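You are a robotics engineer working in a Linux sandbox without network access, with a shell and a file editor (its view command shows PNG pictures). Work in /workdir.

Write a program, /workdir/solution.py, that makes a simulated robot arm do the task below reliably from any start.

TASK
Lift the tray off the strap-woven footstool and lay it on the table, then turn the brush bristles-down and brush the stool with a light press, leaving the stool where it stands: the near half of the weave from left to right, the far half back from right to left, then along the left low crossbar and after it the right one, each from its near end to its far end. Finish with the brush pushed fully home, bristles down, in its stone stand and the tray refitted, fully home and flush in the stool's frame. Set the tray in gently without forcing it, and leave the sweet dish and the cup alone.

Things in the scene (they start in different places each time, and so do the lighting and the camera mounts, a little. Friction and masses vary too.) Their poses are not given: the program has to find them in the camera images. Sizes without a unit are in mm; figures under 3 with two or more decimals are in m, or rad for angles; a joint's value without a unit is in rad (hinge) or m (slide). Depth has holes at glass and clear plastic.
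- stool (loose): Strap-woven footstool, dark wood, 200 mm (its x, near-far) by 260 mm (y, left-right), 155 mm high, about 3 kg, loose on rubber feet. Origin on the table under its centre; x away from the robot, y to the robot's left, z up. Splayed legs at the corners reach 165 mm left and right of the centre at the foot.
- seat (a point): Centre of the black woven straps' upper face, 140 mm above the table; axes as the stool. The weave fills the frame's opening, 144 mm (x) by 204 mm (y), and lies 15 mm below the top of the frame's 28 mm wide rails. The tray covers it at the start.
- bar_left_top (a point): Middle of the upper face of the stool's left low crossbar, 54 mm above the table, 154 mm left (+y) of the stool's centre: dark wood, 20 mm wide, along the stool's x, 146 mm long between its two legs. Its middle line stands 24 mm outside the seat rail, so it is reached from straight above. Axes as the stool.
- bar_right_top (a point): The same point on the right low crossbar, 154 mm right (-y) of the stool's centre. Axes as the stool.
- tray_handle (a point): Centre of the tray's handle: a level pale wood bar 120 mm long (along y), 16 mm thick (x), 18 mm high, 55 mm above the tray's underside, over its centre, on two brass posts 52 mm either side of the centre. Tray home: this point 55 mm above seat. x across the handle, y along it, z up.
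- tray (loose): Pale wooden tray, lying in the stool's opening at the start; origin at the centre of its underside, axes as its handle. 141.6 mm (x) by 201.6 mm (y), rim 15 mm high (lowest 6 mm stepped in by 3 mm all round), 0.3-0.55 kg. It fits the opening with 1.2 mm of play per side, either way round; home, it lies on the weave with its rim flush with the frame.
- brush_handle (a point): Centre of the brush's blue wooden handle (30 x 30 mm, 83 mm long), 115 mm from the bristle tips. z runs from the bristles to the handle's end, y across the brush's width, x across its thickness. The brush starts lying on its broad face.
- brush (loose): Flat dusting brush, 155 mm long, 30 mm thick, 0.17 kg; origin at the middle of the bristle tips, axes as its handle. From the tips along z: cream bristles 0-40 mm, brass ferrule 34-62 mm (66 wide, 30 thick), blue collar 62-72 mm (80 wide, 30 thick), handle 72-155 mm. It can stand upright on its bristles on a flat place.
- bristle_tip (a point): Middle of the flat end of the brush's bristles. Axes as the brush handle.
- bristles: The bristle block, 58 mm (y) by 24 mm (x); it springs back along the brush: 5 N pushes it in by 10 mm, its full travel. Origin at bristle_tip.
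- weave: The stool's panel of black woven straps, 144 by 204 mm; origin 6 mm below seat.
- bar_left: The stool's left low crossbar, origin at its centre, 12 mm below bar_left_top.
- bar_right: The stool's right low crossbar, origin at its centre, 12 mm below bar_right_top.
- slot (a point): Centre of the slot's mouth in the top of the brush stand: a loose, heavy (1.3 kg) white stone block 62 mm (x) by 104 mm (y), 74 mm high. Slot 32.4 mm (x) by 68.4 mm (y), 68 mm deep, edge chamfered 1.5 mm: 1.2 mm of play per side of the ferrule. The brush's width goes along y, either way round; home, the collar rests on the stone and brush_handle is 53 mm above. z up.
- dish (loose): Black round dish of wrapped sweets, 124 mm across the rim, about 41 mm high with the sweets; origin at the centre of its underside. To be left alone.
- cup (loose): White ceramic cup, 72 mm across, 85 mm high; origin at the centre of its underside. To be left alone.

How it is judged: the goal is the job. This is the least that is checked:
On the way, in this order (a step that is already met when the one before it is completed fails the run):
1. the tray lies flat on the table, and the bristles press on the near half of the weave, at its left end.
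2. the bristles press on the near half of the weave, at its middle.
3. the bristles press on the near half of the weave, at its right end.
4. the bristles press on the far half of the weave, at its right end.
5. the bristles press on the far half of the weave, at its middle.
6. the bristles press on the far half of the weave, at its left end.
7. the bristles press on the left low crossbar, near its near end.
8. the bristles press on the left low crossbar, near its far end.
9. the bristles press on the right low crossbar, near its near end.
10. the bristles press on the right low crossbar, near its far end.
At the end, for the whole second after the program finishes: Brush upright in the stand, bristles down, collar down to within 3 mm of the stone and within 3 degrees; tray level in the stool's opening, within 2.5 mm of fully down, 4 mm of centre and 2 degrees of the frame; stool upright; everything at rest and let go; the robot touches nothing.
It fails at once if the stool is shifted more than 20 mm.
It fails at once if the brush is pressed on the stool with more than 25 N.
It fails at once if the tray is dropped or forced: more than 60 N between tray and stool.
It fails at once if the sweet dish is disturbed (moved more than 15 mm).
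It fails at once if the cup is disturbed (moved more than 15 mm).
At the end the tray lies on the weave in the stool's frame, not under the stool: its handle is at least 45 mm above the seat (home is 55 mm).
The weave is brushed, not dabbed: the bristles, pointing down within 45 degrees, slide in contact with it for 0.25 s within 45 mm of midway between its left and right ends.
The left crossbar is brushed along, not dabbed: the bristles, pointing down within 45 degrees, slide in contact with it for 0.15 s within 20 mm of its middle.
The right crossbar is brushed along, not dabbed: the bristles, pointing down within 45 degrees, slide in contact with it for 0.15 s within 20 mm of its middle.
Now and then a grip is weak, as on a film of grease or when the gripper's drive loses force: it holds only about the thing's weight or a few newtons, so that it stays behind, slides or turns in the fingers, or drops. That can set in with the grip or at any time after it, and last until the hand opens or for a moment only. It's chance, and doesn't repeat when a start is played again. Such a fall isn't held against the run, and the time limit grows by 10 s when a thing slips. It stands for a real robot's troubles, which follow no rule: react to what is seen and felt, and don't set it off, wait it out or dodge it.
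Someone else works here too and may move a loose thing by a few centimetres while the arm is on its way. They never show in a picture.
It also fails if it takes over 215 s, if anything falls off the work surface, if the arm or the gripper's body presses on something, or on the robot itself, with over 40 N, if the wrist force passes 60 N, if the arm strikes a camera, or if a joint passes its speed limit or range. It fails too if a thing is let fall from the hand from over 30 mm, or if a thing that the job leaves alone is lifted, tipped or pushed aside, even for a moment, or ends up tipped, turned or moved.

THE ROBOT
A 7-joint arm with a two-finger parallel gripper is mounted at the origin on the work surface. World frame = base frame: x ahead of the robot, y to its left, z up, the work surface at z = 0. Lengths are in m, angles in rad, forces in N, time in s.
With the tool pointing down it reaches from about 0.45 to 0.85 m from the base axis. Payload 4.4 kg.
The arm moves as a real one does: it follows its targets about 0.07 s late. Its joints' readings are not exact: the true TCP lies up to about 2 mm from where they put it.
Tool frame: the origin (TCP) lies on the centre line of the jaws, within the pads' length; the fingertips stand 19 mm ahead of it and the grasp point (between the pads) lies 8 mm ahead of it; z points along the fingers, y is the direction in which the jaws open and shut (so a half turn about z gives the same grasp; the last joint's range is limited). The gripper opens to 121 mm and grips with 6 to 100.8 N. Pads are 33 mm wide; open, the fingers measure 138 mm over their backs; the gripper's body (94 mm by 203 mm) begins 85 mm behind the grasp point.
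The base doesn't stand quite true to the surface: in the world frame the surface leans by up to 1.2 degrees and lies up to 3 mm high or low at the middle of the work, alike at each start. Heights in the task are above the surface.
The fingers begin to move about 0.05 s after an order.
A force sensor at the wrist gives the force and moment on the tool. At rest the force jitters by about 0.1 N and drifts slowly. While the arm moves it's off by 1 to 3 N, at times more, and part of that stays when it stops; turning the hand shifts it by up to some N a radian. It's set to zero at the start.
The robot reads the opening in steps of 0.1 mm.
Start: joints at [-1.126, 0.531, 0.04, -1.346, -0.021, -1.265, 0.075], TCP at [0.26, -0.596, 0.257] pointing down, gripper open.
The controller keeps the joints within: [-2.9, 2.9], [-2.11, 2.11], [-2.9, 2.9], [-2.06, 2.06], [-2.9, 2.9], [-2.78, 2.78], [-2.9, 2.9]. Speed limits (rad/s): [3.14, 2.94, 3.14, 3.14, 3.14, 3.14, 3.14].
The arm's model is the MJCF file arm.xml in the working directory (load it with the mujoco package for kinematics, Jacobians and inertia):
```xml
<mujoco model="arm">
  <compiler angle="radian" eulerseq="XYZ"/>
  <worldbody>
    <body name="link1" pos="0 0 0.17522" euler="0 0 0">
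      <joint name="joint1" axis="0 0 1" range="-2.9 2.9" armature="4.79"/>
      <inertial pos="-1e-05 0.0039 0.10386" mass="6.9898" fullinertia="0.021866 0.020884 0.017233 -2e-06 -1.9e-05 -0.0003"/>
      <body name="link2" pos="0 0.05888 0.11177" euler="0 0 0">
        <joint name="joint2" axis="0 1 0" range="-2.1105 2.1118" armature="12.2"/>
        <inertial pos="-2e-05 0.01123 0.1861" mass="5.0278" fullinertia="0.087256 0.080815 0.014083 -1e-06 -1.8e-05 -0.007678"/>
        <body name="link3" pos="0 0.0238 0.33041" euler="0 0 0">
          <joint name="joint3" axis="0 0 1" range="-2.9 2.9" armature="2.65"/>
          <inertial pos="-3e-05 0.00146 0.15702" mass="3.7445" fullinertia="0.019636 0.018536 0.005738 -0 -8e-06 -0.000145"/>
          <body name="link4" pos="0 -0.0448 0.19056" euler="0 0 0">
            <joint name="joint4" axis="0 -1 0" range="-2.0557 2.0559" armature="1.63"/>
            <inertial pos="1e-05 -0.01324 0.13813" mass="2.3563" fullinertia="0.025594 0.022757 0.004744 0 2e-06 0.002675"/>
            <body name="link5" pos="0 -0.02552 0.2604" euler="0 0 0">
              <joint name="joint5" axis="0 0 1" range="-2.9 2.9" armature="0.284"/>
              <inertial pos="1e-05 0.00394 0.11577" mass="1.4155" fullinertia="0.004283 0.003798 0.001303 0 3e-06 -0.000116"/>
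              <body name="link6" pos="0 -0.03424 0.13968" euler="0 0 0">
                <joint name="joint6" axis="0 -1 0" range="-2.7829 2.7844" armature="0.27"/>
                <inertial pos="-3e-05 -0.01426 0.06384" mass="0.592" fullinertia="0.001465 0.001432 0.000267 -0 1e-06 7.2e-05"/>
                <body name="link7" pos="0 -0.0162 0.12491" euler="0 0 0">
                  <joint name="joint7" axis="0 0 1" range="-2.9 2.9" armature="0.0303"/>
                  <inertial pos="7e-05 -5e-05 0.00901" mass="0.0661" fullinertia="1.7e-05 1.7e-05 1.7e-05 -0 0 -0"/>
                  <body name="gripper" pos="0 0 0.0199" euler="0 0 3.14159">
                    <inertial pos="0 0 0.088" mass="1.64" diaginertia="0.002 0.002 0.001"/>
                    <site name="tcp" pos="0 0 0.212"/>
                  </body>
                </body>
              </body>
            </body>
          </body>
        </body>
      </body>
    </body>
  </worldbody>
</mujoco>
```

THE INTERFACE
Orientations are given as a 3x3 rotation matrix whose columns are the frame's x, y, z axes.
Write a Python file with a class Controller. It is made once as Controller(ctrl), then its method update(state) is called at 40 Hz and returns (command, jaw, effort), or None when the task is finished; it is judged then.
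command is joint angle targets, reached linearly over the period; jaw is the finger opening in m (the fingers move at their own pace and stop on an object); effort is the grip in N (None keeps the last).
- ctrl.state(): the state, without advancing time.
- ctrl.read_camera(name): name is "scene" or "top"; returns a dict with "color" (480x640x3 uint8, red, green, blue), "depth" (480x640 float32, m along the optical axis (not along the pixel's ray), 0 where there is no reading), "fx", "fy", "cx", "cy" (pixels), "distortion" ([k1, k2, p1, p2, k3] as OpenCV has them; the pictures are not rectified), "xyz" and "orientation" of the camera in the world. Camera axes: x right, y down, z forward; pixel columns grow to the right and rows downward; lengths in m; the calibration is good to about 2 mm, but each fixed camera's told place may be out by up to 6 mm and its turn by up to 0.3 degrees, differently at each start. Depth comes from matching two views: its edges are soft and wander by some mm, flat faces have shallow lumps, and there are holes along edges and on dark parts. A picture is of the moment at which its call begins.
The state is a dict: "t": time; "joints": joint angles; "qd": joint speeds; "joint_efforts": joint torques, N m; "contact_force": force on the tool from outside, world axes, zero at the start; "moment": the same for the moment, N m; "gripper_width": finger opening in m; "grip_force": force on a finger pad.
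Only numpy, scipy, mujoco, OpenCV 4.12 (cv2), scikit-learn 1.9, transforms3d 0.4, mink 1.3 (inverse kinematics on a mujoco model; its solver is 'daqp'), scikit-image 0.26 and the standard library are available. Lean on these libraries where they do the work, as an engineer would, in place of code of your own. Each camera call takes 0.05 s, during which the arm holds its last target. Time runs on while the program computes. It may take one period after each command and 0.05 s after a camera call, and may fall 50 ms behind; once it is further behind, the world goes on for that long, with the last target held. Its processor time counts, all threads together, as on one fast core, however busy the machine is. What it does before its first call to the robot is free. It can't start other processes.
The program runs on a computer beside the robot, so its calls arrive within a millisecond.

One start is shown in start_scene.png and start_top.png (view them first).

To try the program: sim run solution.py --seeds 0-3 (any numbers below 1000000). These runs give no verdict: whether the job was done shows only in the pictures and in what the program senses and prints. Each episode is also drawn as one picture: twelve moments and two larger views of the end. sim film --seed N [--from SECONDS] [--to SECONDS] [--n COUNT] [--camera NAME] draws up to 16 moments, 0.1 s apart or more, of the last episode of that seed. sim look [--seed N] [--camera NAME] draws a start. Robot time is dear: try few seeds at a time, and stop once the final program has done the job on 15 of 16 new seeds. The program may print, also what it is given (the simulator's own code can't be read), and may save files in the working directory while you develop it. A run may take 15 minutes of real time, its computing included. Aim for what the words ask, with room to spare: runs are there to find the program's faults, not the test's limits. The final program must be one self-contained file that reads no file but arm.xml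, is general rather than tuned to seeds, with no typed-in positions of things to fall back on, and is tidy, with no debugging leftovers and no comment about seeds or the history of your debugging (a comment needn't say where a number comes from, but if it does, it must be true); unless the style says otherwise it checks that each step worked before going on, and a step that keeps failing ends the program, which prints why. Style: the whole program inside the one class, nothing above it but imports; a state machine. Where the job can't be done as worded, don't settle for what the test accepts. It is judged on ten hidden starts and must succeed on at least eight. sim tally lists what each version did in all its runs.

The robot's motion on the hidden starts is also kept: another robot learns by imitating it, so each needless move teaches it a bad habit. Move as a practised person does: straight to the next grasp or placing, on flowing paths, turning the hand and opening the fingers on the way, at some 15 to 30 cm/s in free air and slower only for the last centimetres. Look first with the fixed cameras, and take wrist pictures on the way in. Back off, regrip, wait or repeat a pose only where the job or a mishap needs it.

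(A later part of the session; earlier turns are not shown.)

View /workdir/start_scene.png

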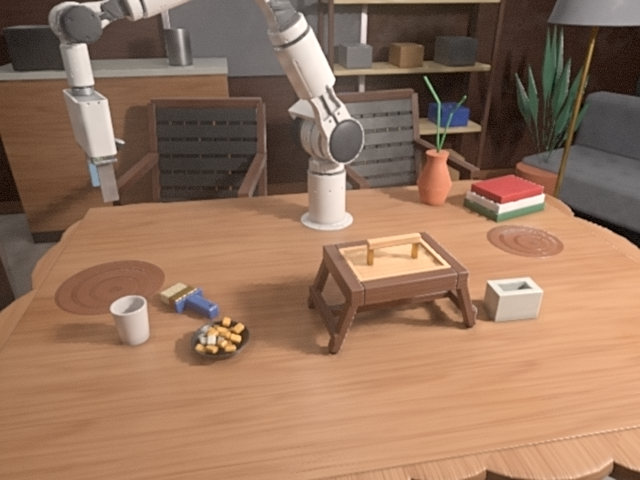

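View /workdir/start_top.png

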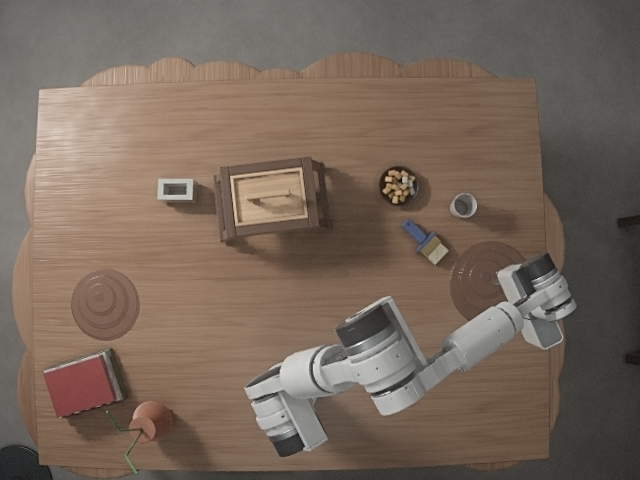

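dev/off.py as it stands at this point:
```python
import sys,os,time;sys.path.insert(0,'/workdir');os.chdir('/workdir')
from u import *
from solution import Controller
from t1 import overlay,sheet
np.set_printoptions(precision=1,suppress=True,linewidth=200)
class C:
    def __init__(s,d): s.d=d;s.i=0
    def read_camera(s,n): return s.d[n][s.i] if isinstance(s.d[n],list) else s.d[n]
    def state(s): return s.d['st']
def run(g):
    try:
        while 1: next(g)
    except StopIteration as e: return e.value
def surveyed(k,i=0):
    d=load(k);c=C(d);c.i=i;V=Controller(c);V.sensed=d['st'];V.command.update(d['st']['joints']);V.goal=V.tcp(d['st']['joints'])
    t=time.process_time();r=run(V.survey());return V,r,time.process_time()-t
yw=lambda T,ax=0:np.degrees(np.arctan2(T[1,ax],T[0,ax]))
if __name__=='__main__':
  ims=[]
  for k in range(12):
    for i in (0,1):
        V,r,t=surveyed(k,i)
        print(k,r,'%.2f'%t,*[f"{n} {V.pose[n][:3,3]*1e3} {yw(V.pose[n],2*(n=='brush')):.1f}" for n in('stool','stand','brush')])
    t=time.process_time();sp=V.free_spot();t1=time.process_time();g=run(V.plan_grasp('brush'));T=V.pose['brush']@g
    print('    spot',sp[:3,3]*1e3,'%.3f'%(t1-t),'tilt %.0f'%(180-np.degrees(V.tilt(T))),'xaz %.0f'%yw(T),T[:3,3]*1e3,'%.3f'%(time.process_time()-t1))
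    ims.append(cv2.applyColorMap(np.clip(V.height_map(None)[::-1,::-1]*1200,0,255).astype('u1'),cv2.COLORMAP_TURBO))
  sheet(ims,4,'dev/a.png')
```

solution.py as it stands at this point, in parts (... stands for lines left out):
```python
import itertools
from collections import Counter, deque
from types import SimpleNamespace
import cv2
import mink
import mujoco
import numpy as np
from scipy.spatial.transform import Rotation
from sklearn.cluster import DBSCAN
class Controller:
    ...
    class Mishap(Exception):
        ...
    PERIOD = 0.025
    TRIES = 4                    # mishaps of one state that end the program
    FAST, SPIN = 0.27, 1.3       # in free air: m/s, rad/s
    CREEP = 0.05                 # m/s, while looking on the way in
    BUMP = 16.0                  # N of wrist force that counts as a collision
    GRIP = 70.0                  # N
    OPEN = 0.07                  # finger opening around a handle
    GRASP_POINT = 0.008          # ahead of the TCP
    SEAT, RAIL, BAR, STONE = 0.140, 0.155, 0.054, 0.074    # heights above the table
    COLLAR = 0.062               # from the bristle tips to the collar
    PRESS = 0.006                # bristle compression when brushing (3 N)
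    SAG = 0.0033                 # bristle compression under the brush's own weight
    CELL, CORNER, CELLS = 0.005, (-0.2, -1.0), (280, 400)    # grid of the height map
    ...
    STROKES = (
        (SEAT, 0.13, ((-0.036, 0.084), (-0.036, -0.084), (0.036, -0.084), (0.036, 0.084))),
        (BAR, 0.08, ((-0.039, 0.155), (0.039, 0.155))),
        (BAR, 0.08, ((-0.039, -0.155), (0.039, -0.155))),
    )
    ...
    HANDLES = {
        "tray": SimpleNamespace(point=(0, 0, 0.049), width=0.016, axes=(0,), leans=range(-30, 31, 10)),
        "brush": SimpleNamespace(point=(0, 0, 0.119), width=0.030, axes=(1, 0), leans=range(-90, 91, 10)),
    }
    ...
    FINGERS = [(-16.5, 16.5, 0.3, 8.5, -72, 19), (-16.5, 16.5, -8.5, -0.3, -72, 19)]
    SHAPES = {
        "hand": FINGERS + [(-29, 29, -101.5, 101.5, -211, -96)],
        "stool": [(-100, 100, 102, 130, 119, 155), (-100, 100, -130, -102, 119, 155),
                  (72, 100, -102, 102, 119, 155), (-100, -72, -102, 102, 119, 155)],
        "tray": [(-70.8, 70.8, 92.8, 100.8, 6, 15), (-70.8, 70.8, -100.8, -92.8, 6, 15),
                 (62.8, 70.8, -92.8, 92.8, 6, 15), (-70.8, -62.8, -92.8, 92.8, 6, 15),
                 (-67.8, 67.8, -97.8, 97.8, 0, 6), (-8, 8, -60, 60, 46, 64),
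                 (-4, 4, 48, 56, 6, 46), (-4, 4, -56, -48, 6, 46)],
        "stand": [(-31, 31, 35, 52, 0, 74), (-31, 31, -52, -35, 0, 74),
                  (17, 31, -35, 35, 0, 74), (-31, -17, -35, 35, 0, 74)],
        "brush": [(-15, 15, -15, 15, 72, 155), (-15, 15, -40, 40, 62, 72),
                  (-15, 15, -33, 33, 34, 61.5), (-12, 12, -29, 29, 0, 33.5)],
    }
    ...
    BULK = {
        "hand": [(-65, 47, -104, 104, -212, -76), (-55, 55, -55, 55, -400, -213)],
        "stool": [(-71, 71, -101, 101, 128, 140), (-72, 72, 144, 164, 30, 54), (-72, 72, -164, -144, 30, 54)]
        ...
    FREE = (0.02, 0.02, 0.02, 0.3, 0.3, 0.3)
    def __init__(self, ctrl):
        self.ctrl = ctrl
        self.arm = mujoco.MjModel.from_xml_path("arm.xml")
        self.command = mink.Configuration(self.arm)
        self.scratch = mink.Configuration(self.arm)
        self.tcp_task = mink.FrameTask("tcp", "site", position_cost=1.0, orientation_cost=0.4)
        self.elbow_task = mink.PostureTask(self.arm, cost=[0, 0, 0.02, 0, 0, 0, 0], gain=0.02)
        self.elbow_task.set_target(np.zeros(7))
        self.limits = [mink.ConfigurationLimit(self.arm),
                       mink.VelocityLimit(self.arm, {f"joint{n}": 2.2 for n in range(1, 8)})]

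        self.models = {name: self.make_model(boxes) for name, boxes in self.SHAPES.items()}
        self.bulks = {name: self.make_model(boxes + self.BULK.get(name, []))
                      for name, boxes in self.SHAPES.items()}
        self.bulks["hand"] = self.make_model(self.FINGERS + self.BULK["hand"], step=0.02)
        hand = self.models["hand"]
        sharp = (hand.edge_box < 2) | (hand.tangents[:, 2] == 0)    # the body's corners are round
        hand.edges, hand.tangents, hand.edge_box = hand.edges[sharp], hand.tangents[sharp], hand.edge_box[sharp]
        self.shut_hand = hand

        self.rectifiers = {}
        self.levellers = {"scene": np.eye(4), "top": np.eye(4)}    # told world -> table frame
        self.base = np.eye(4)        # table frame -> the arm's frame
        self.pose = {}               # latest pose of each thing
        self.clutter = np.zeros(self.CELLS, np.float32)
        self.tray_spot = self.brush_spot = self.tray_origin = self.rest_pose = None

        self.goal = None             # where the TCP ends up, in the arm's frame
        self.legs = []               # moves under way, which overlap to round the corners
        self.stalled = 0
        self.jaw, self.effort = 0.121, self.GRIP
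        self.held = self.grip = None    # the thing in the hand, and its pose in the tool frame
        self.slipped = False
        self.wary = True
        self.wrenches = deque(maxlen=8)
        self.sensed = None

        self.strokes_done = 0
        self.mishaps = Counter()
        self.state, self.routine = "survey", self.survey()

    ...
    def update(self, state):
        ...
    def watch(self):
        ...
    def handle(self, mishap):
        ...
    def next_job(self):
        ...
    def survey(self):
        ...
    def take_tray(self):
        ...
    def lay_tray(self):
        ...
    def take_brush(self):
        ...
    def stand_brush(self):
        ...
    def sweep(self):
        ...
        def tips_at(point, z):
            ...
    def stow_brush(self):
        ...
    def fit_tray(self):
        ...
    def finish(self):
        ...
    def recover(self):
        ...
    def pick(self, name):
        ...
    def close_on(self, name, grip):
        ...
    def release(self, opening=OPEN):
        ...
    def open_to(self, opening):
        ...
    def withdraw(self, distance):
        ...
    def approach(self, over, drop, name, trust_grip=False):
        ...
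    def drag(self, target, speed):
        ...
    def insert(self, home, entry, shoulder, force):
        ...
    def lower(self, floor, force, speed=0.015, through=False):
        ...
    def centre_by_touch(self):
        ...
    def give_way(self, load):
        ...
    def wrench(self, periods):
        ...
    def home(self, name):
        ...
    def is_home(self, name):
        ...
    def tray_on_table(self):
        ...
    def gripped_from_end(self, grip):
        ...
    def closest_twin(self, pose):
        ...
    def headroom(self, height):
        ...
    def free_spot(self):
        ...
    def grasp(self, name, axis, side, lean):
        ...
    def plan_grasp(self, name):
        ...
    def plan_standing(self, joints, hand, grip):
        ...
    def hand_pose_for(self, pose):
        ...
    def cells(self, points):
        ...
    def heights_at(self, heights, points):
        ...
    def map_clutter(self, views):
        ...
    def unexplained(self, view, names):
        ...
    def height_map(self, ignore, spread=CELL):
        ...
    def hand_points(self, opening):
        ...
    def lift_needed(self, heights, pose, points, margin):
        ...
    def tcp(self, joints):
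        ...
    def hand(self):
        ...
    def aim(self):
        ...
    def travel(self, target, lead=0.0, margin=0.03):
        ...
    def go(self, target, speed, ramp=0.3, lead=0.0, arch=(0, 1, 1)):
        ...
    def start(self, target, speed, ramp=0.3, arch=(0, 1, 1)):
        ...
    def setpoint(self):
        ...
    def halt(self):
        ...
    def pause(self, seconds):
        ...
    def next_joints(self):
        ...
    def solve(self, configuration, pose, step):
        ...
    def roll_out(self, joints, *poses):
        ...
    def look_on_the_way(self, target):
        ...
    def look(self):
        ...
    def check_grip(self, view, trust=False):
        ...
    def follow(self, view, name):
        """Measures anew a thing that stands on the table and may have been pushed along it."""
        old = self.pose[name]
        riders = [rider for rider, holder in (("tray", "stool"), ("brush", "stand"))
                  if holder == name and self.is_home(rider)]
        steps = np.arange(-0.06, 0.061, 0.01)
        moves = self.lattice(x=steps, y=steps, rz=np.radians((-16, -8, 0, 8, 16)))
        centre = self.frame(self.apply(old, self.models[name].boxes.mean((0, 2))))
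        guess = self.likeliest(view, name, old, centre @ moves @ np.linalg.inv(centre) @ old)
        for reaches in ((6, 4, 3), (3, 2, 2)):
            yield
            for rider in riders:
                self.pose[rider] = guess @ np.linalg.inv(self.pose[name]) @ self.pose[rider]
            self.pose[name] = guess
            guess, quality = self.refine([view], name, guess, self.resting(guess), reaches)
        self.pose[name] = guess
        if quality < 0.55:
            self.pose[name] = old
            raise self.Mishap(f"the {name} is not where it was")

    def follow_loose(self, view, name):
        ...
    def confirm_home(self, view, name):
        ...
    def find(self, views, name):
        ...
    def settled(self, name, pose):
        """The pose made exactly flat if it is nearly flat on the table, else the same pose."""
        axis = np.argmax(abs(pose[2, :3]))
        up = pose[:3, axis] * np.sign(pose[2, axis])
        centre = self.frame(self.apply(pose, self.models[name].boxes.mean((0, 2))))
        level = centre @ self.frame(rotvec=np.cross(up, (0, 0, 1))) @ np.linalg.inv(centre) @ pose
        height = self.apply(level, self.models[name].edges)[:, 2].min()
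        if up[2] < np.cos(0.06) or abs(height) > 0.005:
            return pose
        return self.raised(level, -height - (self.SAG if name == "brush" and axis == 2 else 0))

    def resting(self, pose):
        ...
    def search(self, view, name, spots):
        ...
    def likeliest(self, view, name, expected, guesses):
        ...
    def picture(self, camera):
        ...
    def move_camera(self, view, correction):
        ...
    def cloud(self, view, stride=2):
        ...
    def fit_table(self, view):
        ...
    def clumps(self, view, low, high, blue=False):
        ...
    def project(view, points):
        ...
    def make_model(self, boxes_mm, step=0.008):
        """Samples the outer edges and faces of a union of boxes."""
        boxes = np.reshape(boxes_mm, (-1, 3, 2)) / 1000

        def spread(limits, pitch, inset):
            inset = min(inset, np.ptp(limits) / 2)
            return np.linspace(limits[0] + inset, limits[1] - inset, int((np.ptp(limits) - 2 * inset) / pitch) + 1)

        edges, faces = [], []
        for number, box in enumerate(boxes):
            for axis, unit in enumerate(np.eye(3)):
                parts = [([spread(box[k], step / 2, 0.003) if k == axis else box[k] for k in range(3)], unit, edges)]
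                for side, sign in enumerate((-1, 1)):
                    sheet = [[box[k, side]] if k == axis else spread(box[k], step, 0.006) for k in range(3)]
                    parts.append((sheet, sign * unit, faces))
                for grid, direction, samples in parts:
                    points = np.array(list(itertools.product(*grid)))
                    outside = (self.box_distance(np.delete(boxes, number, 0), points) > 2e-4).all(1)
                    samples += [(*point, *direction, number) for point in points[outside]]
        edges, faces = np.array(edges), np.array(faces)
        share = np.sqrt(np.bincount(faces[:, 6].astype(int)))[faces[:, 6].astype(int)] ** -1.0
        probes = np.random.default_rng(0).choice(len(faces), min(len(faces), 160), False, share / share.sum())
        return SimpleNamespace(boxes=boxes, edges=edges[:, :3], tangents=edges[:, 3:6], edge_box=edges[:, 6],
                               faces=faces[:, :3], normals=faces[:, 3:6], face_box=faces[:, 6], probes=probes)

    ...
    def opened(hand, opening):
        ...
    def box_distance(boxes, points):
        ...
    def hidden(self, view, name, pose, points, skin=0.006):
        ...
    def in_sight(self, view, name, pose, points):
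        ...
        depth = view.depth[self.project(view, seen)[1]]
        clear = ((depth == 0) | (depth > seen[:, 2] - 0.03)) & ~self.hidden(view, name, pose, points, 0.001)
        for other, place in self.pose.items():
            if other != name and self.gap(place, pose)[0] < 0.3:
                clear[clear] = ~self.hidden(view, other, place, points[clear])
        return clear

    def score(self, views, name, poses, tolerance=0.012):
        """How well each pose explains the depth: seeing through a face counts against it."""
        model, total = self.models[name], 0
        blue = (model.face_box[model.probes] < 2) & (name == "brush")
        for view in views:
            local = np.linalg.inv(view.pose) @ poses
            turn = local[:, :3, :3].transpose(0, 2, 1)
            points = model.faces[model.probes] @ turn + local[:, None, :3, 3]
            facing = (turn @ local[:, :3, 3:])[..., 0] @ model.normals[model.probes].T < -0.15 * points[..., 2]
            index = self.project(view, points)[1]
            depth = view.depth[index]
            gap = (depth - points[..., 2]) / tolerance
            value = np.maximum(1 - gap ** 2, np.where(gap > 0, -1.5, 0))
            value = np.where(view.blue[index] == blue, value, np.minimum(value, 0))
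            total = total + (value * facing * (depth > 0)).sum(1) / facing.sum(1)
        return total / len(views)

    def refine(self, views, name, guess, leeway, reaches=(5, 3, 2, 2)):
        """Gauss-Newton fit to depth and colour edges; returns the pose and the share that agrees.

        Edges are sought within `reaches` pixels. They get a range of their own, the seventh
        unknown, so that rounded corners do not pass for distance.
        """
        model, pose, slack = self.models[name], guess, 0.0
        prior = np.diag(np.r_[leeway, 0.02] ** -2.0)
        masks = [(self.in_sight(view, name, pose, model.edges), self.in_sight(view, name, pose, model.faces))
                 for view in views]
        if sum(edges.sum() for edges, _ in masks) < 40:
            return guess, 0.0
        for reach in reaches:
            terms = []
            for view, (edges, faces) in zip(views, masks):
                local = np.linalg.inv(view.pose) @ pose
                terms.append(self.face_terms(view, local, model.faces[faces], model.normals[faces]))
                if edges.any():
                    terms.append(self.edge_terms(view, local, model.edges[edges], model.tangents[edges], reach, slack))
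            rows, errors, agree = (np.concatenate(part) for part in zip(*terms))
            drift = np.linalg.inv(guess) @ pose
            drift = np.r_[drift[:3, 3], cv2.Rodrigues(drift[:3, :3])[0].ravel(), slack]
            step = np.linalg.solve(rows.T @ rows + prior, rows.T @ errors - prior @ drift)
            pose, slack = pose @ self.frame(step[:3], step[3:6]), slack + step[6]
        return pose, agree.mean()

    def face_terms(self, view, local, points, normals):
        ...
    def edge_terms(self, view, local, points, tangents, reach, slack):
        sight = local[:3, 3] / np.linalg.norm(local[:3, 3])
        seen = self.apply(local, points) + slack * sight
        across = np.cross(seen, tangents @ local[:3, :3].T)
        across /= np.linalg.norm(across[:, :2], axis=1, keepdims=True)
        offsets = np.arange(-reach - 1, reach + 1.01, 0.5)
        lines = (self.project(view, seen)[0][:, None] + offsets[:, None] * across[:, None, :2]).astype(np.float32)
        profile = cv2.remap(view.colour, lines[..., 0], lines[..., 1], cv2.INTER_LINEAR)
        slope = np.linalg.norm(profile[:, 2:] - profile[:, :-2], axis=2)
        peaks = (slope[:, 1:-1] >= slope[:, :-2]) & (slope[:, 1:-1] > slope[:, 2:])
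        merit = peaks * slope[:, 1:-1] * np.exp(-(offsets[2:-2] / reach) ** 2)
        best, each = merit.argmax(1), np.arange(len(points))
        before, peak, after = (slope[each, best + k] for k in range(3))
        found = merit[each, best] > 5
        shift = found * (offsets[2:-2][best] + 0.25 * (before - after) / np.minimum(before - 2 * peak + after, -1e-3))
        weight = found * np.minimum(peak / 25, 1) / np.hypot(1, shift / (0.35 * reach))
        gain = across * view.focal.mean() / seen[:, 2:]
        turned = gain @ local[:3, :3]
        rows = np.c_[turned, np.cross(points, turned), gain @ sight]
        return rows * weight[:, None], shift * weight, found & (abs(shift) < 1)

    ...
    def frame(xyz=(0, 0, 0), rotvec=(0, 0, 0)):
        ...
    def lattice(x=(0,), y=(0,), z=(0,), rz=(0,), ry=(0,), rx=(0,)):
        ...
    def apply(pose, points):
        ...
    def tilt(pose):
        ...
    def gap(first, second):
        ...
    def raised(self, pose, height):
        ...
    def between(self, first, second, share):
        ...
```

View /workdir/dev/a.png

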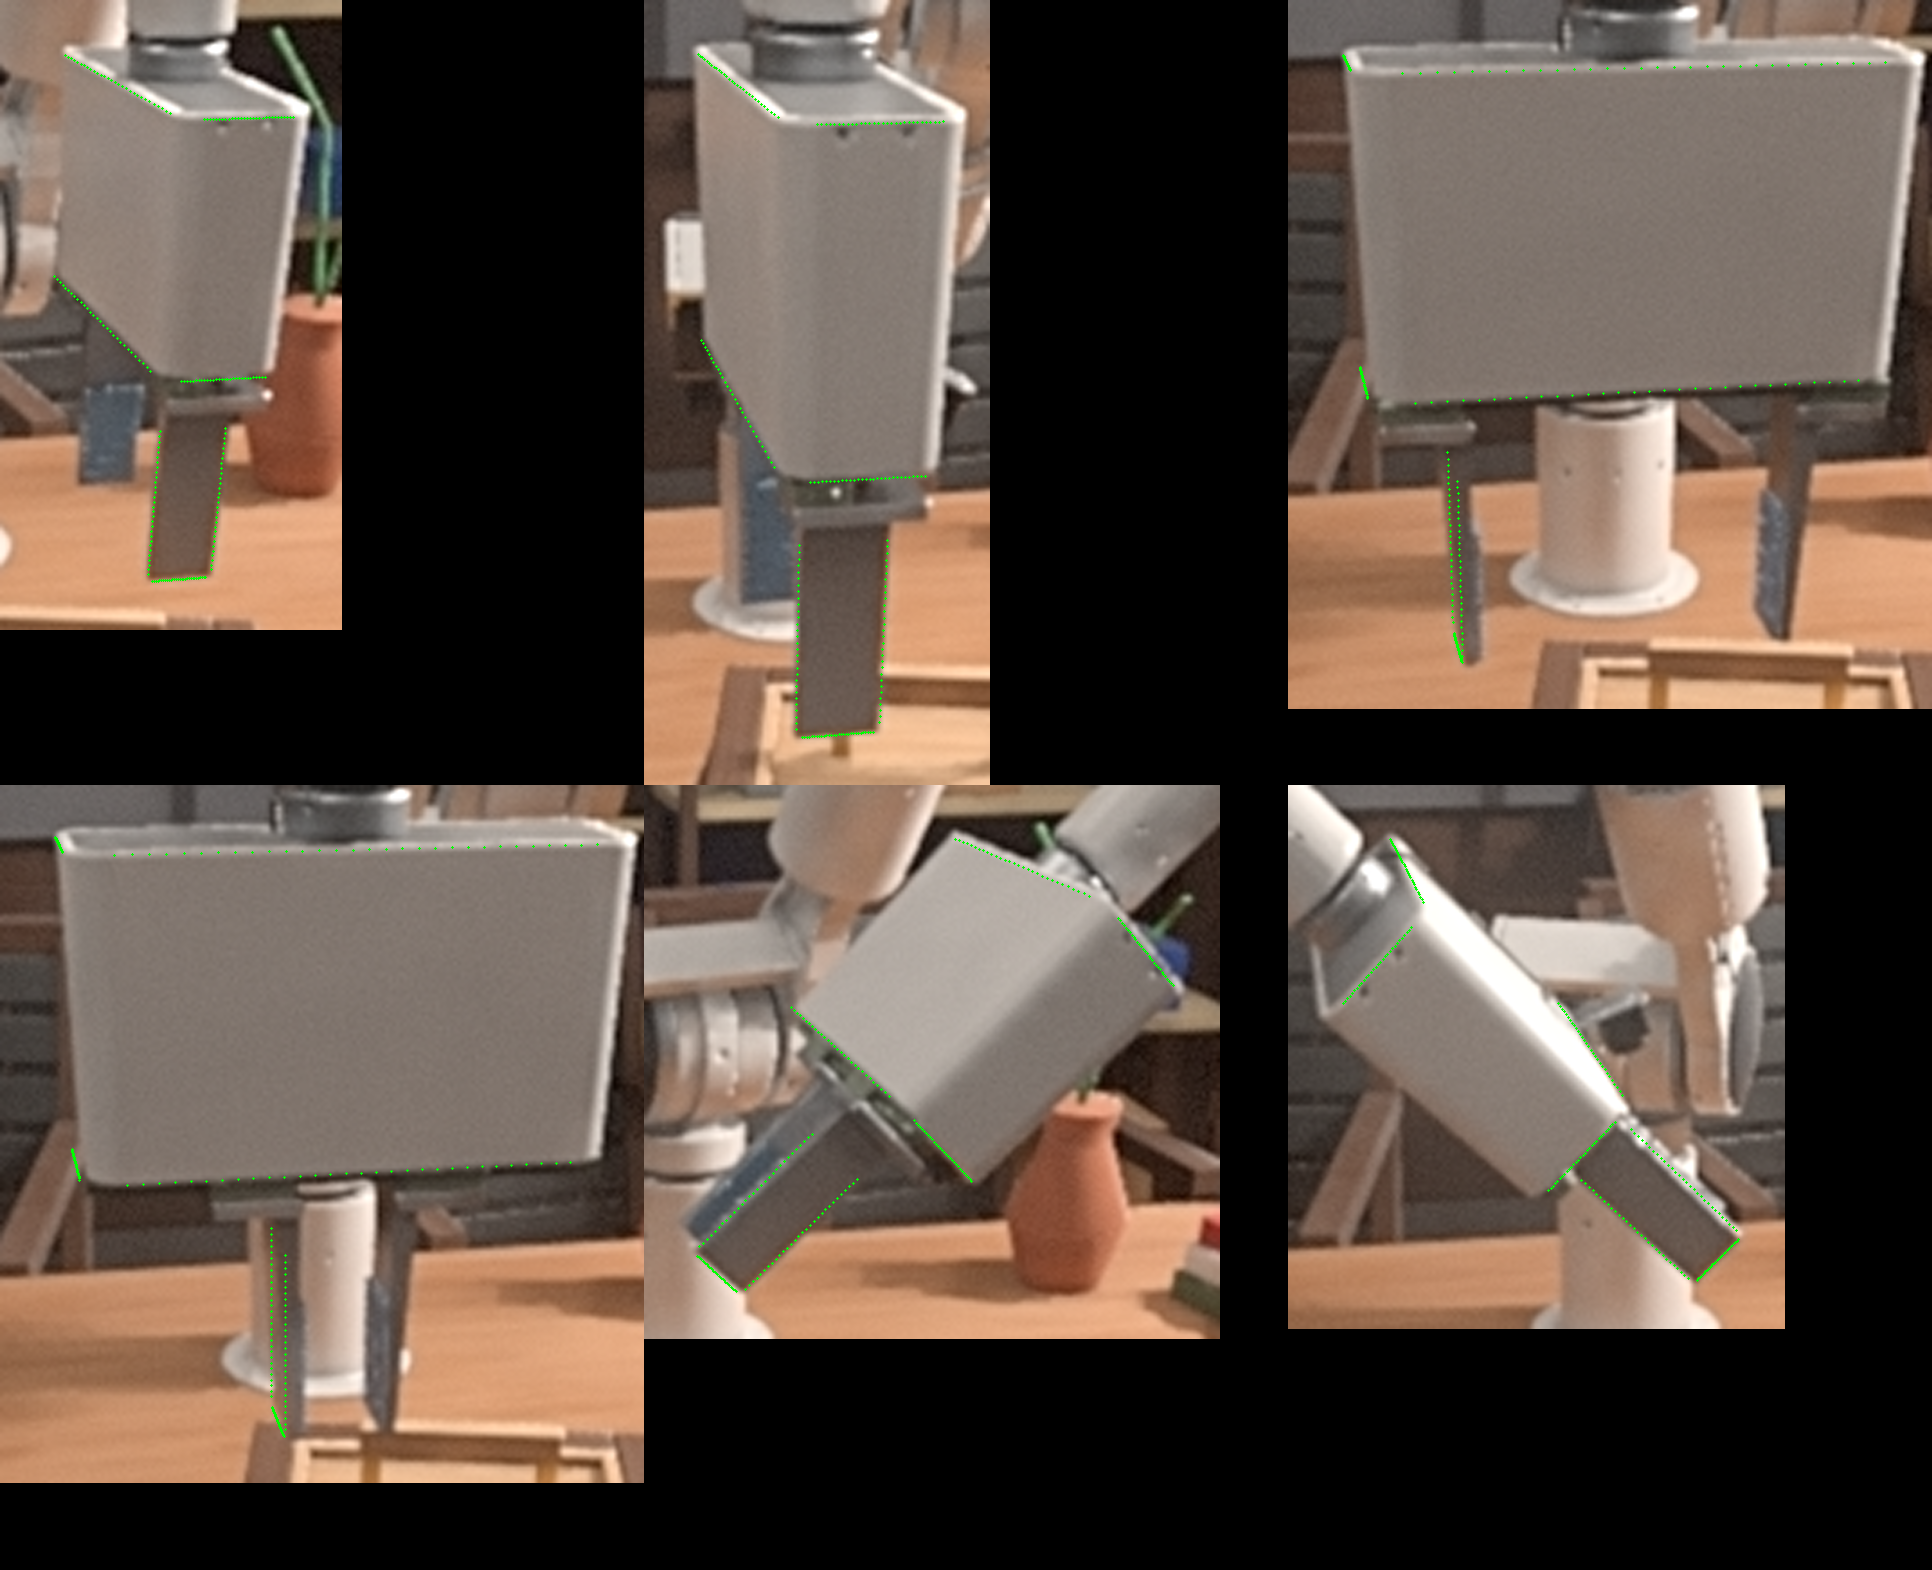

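```bash
cd /workdir/dev; cat > o2.py <<'E'
from off import *
rng=np.random.default_rng(0);ims=[]
for k in (2,4,6,7):
    V,r,t=surveyed(k);sc=V.picture('scene');T=V.pose['stool']
    ims.append(overlay(V,sc,'stool',T,5))
    out=[]
    for i in range(6):
        V.pose['stool']=T@V.frame((*rng.uniform(-.04,.04,2),0),(0,0,rng.uniform(-.15,.15)));V.pose['tray']=V.home('tray')
        run(V.follow(sc,'stool'));out.append((V.pose['stool']-T)[:2,3]*1e3)
    print(k,np.array(out).T)
    ys=np.arange(-15,16,3);print((V.score([sc],'stool',T@V.lattice(y=ys/1e3))*100))
sheet(ims,2,'dev/a.png')
E
OMP_NUM_THREADS=1 python o2.py
```

View /workdir/dev/a.png

```text
2 [[ 0.6 -0.4 -0.4 -0.4 -0.5 -0.4]
 [-1.6  1.7  1.6  1.6  1.2  1.6]]
[20.7 24.9 26.4 29.8 31.8 32.  41.9 39.7 36.2 31.4 27.4]
4 [[0.1 0.1 0.1 0.2 0.1 0.3]
 [0.  0.1 0.  0.1 0.  0.1]]
[22.  26.8 24.6 26.9 25.4 34.  38.6 39.4 26.2 20.3 20.9]
6 [[ 0.3  0.4  0.1  0.  -0.1  0.2]
 [-1.  -1.7 -0.4  0.  -6.4 -1. ]]
[25.9 23.9 22.7 32.3 34.2 32.6 39.3 47.4 35.9 27.9 25.8]
7 [[-0.  -0.   0.   0.7 -0.1 -0. ]
 [ 0.5  0.6  0.6 -3.5  0.6  0.6]]
[25.  24.5 25.  30.4 25.7 28.1 38.9 40.1 30.4 34.5 25. ]
```

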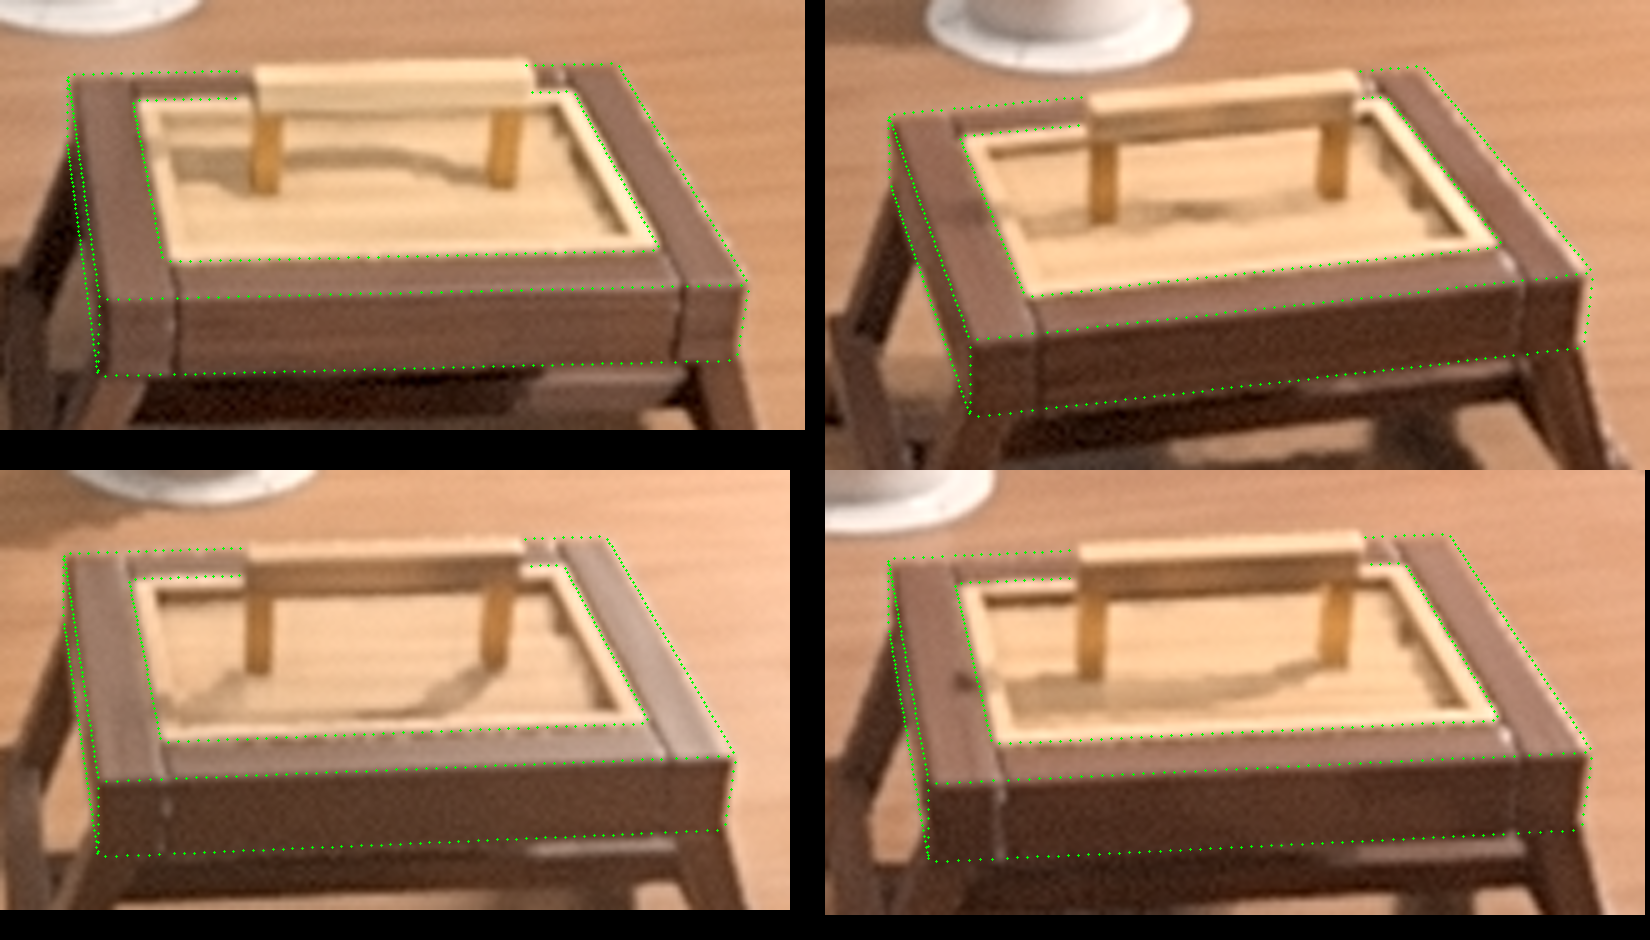

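```bash
cd /workdir/dev; cat > o3.py <<'E'
from off import *
for k in (2,6,7):
    V,r,t=surveyed(k);sc=V.picture('scene');T=V.pose['stool'];m=V.models['stool']
    for dy in(-6,-3,0,3,6):
        P=T@V.frame((0,dy/1e3,0));V.pose['tray']=V.raised(P,.14);L=np.linalg.inv(sc.pose)@P
        e=V.in_sight(sc,'stool',P,m.edges);f=V.in_sight(sc,'stool',P,m.faces)
        r1,e1,a1=V.face_terms(sc,L,m.faces[f],m.normals[f]);r2,e2,a2=V.edge_terms(sc,L,m.edges[e],m.tangents[e],4,0)
        i=[0,1,5,6]
        print(k,dy,'face info',np.sqrt((r1[:,i]**2).sum(0))/1e3,'edge',np.sqrt((r2[:,i]**2).sum(0))/1e3,np.linalg.lstsq(r2[:,i],e2,rcond=None)[0]*1e3,np.linalg.lstsq(r1[:,i],e1,rcond=None)[0]*1e3,a1.mean().round(2),a2.mean().round(2))
E
OMP_NUM_THREADS=1 python o3.py
```

```text
2 -6 face info [1.1 0.  0.1 0. ] edge [3.4 4.1 0.3 0.8] [ 1.5  1.4  1.4 -1.1] [-2.1  0.   1.   0. ] 0.84 0.49
2 -3 face info [1.1 0.  0.1 0. ] edge [3.5 4.9 0.4 0.9] [ 1.5  1.4  1.5 -0.9] [-2.4  0.  -1.5  0. ] 0.82 0.63
2 0 face info [1.1 0.  0.1 0. ] edge [3.5 5.5 0.4 0.9] [0.3 0.5 5.7 6.1] [-2.2  0.   0.2  0. ] 0.87 0.73
2 3 face info [1.1 0.  0.1 0. ] edge [3.5 5.5 0.4 0.9] [-0.1 -1.1  8.1  9.4] [-2.2  0.   2.5  0. ] 0.85 0.73
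2 6 face info [1.1 0.  0.1 0. ] edge [3.4 4.3 0.4 0.8] [-0.2 -3.1  7.5 10.5] [-2.2  0.   2.1  0. ] 0.85 0.53
6 -6 face info [1.2 0.  0.1 0. ] edge [3.2 4.7 0.4 0.8] [ 0.8  1.4 -5.1  0.6] [ 0.2  0.  -5.1  0. ] 0.87 0.49
6 -3 face info [1.3 0.  0.1 0. ] edge [3.3 5.3 0.4 0.9] [ 1.1  0.7 -7.2 -1.7] [-0.   0.  -4.2  0. ] 0.89 0.59
6 0 face info [1.3 0.  0.1 0. ] edge [3.3 5.5 0.4 0.9] [ 0.7 -0.7 -5.5  1.1] [ 0.3  0.  -3.1  0. ] 0.92 0.7
6 3 face info [1.2 0.  0.1 0. ] edge [3.2 4.8 0.3 0.8] [ 0.1 -2.4 -1.3  4.7] [ 0.2  0.  -6.5  0. ] 0.9 0.54
6 6 face info [1.3 0.  0.1 0. ] edge [3.2 3.4 0.3 0.7] [-0.2 -4.1 -2.9  7. ] [ 0.2  0.  -4.3  0. ] 0.89 0.39
7 -6 face info [1.2 0.  0.1 0. ] edge [3.1 4.6 0.3 0.9] [ 1.9  1.6 -1.2  0.4] [-1.2  0.  -3.4  0. ] 0.86 0.53
7 -3 face info [1.3 0.  0.1 0. ] edge [3.2 5.4 0.4 1. ] [ 1.8  0.6 -4.5  1.2] [-1.4  0.  -1.4  0. ] 0.86 0.61
7 0 face info [1.2 0.  0.1 0. ] edge [3.2 5.6 0.4 0.9] [ 1.  -0.4 -1.7  5.6] [-1.3  0.   0.3  0. ] 0.87 0.65
7 3 face info [1.2 0.  0.1 0. ] edge [3.1 5.3 0.4 0.8] [ 0.5 -2.1  3.5  8.3] [-1.1  0.  -0.9  0. ] 0.9 0.61
7 6 face info [1.2 0.  0.1 0. ] edge [3.1 3.5 0.3 0.7] [ 0.4 -4.  -1.4  9.5] [-1.3  0.  -1.6  0. ] 0.87 0.4
```

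```bash
cd /workdir; python - <<'E'
s=open('solution.py').read()
def rep(a,b):
    global s
    assert s.count(a)==1,a
    s=s.replace(a,b)
rep('''        edges, faces = np.array(edges), np.array(faces)
''','''        edges, faces = np.array(edges), np.array(faces)
        outward = np.sign(edges[:, :3] - boxes.mean(2)[edges[:, 6].astype(int)]) * (1 - edges[:, 3:6])
''')
rep('''edges=edges[:, :3], tangents=edges[:, 3:6], edge_box=edges[:, 6],''','''edges=edges[:, :3], outward=outward, edge_box=edges[:, 6],''')
rep('''(hand.tangents[:, 2] == 0)''','''(hand.outward[:, 2] != 0)''')
rep('''hand.edges, hand.tangents, hand.edge_box = hand.edges[sharp], hand.tangents[sharp]''','''hand.edges, hand.outward, hand.edge_box = hand.edges[sharp], hand.outward[sharp]''')
rep('''model.tangents[edges]''','''model.outward[edges] == 0''')
rep('''        masks = [(self.in_sight(view, name, pose, model.edges), self.in_sight(view, name, pose, model.faces))
                 for view in views]
''','''        masks = [(self.in_sight(view, name, pose, model.edges) & self.distinct(view, model, pose),
                  self.in_sight(view, name, pose, model.faces)) for view in views]
''')
rep('''    def score(self''','''    def distinct(self, view, model, pose):
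        """Edges that do not border a face seen so obliquely that its two edges run together."""
        rays = self.apply(np.linalg.inv(pose), view.pose[:3, 3]) - model.edges
        facing = model.outward * rays / np.linalg.norm(rays, axis=1, keepdims=True)
        return ~((facing > 0.02) & (facing < 0.2)).any(1)

    def score(self''')
rep("np.hypot(1, shift / (0.35 * reach))","np.hypot(1, shift / (0.5 * reach))")
rep("for reaches in ((6, 4, 3), (3, 2, 2)):","for reaches in ((7, 6, 5, 4), (4, 3, 2, 2)):")
rep("if up[2] < np.cos(0.06) or abs(height) > 0.005:","if up[2] < np.cos(0.12) or abs(height) > 0.006:")
open('solution.py','w').write(s)
E
cd dev; export OMP_NUM_THREADS=1; python o2.py;  python off.py
```

View /workdir/dev/a.png

```text
2 [[ 0. -0.  0.  0.  0.  0.]
 [ 0.  0.  0. -0.  0.  0.]]
[24.5 23.6 23.2 33.2 30.8 39.9 48.3 39.2 36.8 26.8 22.3]
4 [[-0.  0. -0.  0. -0.  0.]
 [-0. -0. -0. -0. -0. -0.]]
[23.6 25.1 23.7 25.6 28.8 35.8 39.9 39.4 26.  20.2 21.7]
6 [[-0.  -0.  -0.  -0.   1.4 -0. ]
 [ 0.   0.  -0.   0.  -3.5  0. ]]
[23.3 22.2 25.7 32.8 36.6 33.  39.5 44.9 33.9 30.1 25.9]
7 [[ 0.  0.  0. -0.  0.  0.]
 [ 0.  0.  0. -0.  0.  0.]]
[24.7 22.7 25.1 27.6 25.7 26.2 39.7 37.8 32.  32.1 19.9]
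0 take_tray 0.63 stool [550.6 -24.6  -0. ] -13.9 stand [ 633.1 -325.1   -0. ] -14.8 brush [ 356.3 -423.9   15. ] 28.1
0 take_tray 0.37 stool [550.7 -24.7  -0. ] -14.0 stand [ 632.8 -325.2   -0. ] -14.5 brush [ 356.7 -423.5   15. ] 28.1
    spot [769.  -79.2  -0. ] 0.035 tilt 30 xaz 28 [ 468.7 -363.8   28.7] 0.036
1 take_tray 0.36 stool [547.9  45.8  -0. ] 12.6 stand [603.5 330.7  -0. ] -2.8 brush [ 359.2 -474.    15. ] 43.2
1 take_tray 0.43 stool [548.   45.9  -0. ] 12.5 stand [603.7 330.8  -0. ] -2.9 brush [ 358.8 -474.    15. ] 43.4
    spot [767.7  94.5  -0. ] 0.036 tilt 40 xaz 43 [ 453.9 -384.1   29.2] 0.035
2 take_tray 0.51 stool [563.   26.6  -0. ] -6.2 stand [ 617.9 -327.7    0. ] 16.1 brush [ 330.3 -424.7   15. ] 34.9
2 take_tray 0.37 stool [563.3  26.6  -0. ] -6.2 stand [ 617.8 -327.6    0. ] 16.1 brush [ 330.5 -424.7   15. ] 34.9
    spot [787.    2.3  -0. ] 0.036 tilt 40 xaz 35 [ 437.8 -349.8   29.2] 0.036
3 take_tray 0.43 stool [530.5 -19.1  -0. ] -11.8 stand [ 636.2 -316.3   -0. ] 6.3 brush [ 340.6 -434.8   15. ] 32.7
3 take_tray 0.68 stool [530.4 -19.1  -0. ] -11.8 stand [ 636.1 -316.3   -0. ] 6.3 brush [ 340.5 -434.9   15. ] 32.9
    spot [750.6 -65.2  -0. ] 0.054 tilt 40 xaz -147 [ 452.  -362.9   31.3] 0.060
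4 take_tray 0.76 stool [526.5 -27.3  -0. ] 2.3 stand [607.8 318.   -0. ] 20.5 brush [ 372.  -469.4   15. ] 43.7
4 take_tray 0.61 stool [526.3 -27.2  -0. ] 2.4 stand [607.5 318.2   0. ] 20.5 brush [ 372.4 -469.3   15. ] 43.8
    spot [751.1 -17.8  -0. ] 0.037 tilt 40 xaz 44 [ 466.9 -378.7   29.2] 0.038
5 take_tray 0.63 stool [564.6   0.3  -0. ] -12.1 stand [604.5 328.7  -0. ] -6.5 brush [ 374.6 -445.3   15. ] 42.6
5 take_tray 0.37 stool [564.7   0.3  -0. ] -12.1 stand [604.8 328.5  -0. ] -6.0 brush [ 374.8 -445.6   15. ] 42.8
    spot [784.7 -46.8  -0. ] 0.037 tilt 40 xaz 43 [ 470.9 -356.7   29.2] 0.036
6 take_tray 0.37 stool [540.6 -17.4   0. ] -3.3 stand [ 597.6 -336.5    0. ] 13.4 brush [ 361.8 -473.1   15. ] 53.0
6 take_tray 0.35 stool [540.4 -17.4  -0. ] -3.3 stand [ 597.6 -336.4    0. ] 13.5 brush [ 362. -473.   15.] 53.3
    spot [765.1 -30.3  -0. ] 0.037 tilt 20 xaz -127 [ 437.5 -371.8   34.8] 0.037
7 take_tray 0.51 stool [549.   43.3  -0. ] -8.2 stand [598.1 315.6  -0. ] 1.9 brush [ 370.5 -445.7   15. ] 36.4
7 take_tray 0.54 stool [549.   43.2  -0. ] -8.1 stand [598.3 315.6  -0. ] 2.1 brush [ 371.1 -445.7   15. ] 36.6
    spot [771.7  11.5  -0. ] 0.036 tilt 40 xaz -143 [ 476.2 -367.7   29.2] 0.034
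8 take_tray 0.57 stool [539.4  47.5  -0. ] 8.3 stand [600.7 298.9  -0. ] -3.4 brush [ 333.8 -451.1   15. ] 35.8
8 take_tray 0.37 stool [539.5  47.7   0. ] 8.3 stand [600.5 299.1  -0. ] -3.5 brush [ 333.8 -451.5   15. ] 36.1
    spot [762.2  80.1   0. ] 0.037 tilt 40 xaz -144 [ 439.6 -374.5   29.2] 0.035
9 take_tray 0.36 stool [561.6 -19.3  -0. ] 7.9 stand [ 608.2 -315.5    0. ] 13.7 brush [ 323.4 -448.6   15. ] 30.1
9 take_tray 0.37 stool [561.5 -19.2  -0. ] 7.9 stand [ 608.1 -315.5    0. ] 13.5 brush [ 323.2 -448.7   15. ] 30.3
    spot [784.3  11.8  -0. ] 0.037 tilt 40 xaz -150 [ 436.2 -382.7   29.2] 0.037
10 take_tray 0.36 stool [524.1  -7.7  -0. ] -13.3 stand [611.9 298.4  -0. ] 13.1 brush [ 379.9 -447.9   15. ] 43.5
10 take_tray 0.93 stool [524.2  -7.9  -0. ] -13.2 stand [611.8 298.6  -0. ] 13.1 brush [ 380.3 -447.7   15. ] 43.4
    spot [743.2 -59.4  -0. ] 0.037 tilt 40 xaz 43 [ 475.4 -357.7   29.2] 0.037
11 take_tray 0.46 stool [574.4 -26.3  -0. ] -10.3 stand [621.4 329.   -0. ] 20.3 brush [ 357.9 -416.    15. ] 38.2
11 take_tray 0.41 stool [574.3 -26.2  -0. ] -10.3 stand [621.1 329.3  -0. ] 20.4 brush [ 357.5 -415.9   15. ] 38.1
    spot [795.7 -66.3  -0. ] 0.037 tilt 30 xaz -142 [ 457.4 -337.7   28.7] 0.037
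```

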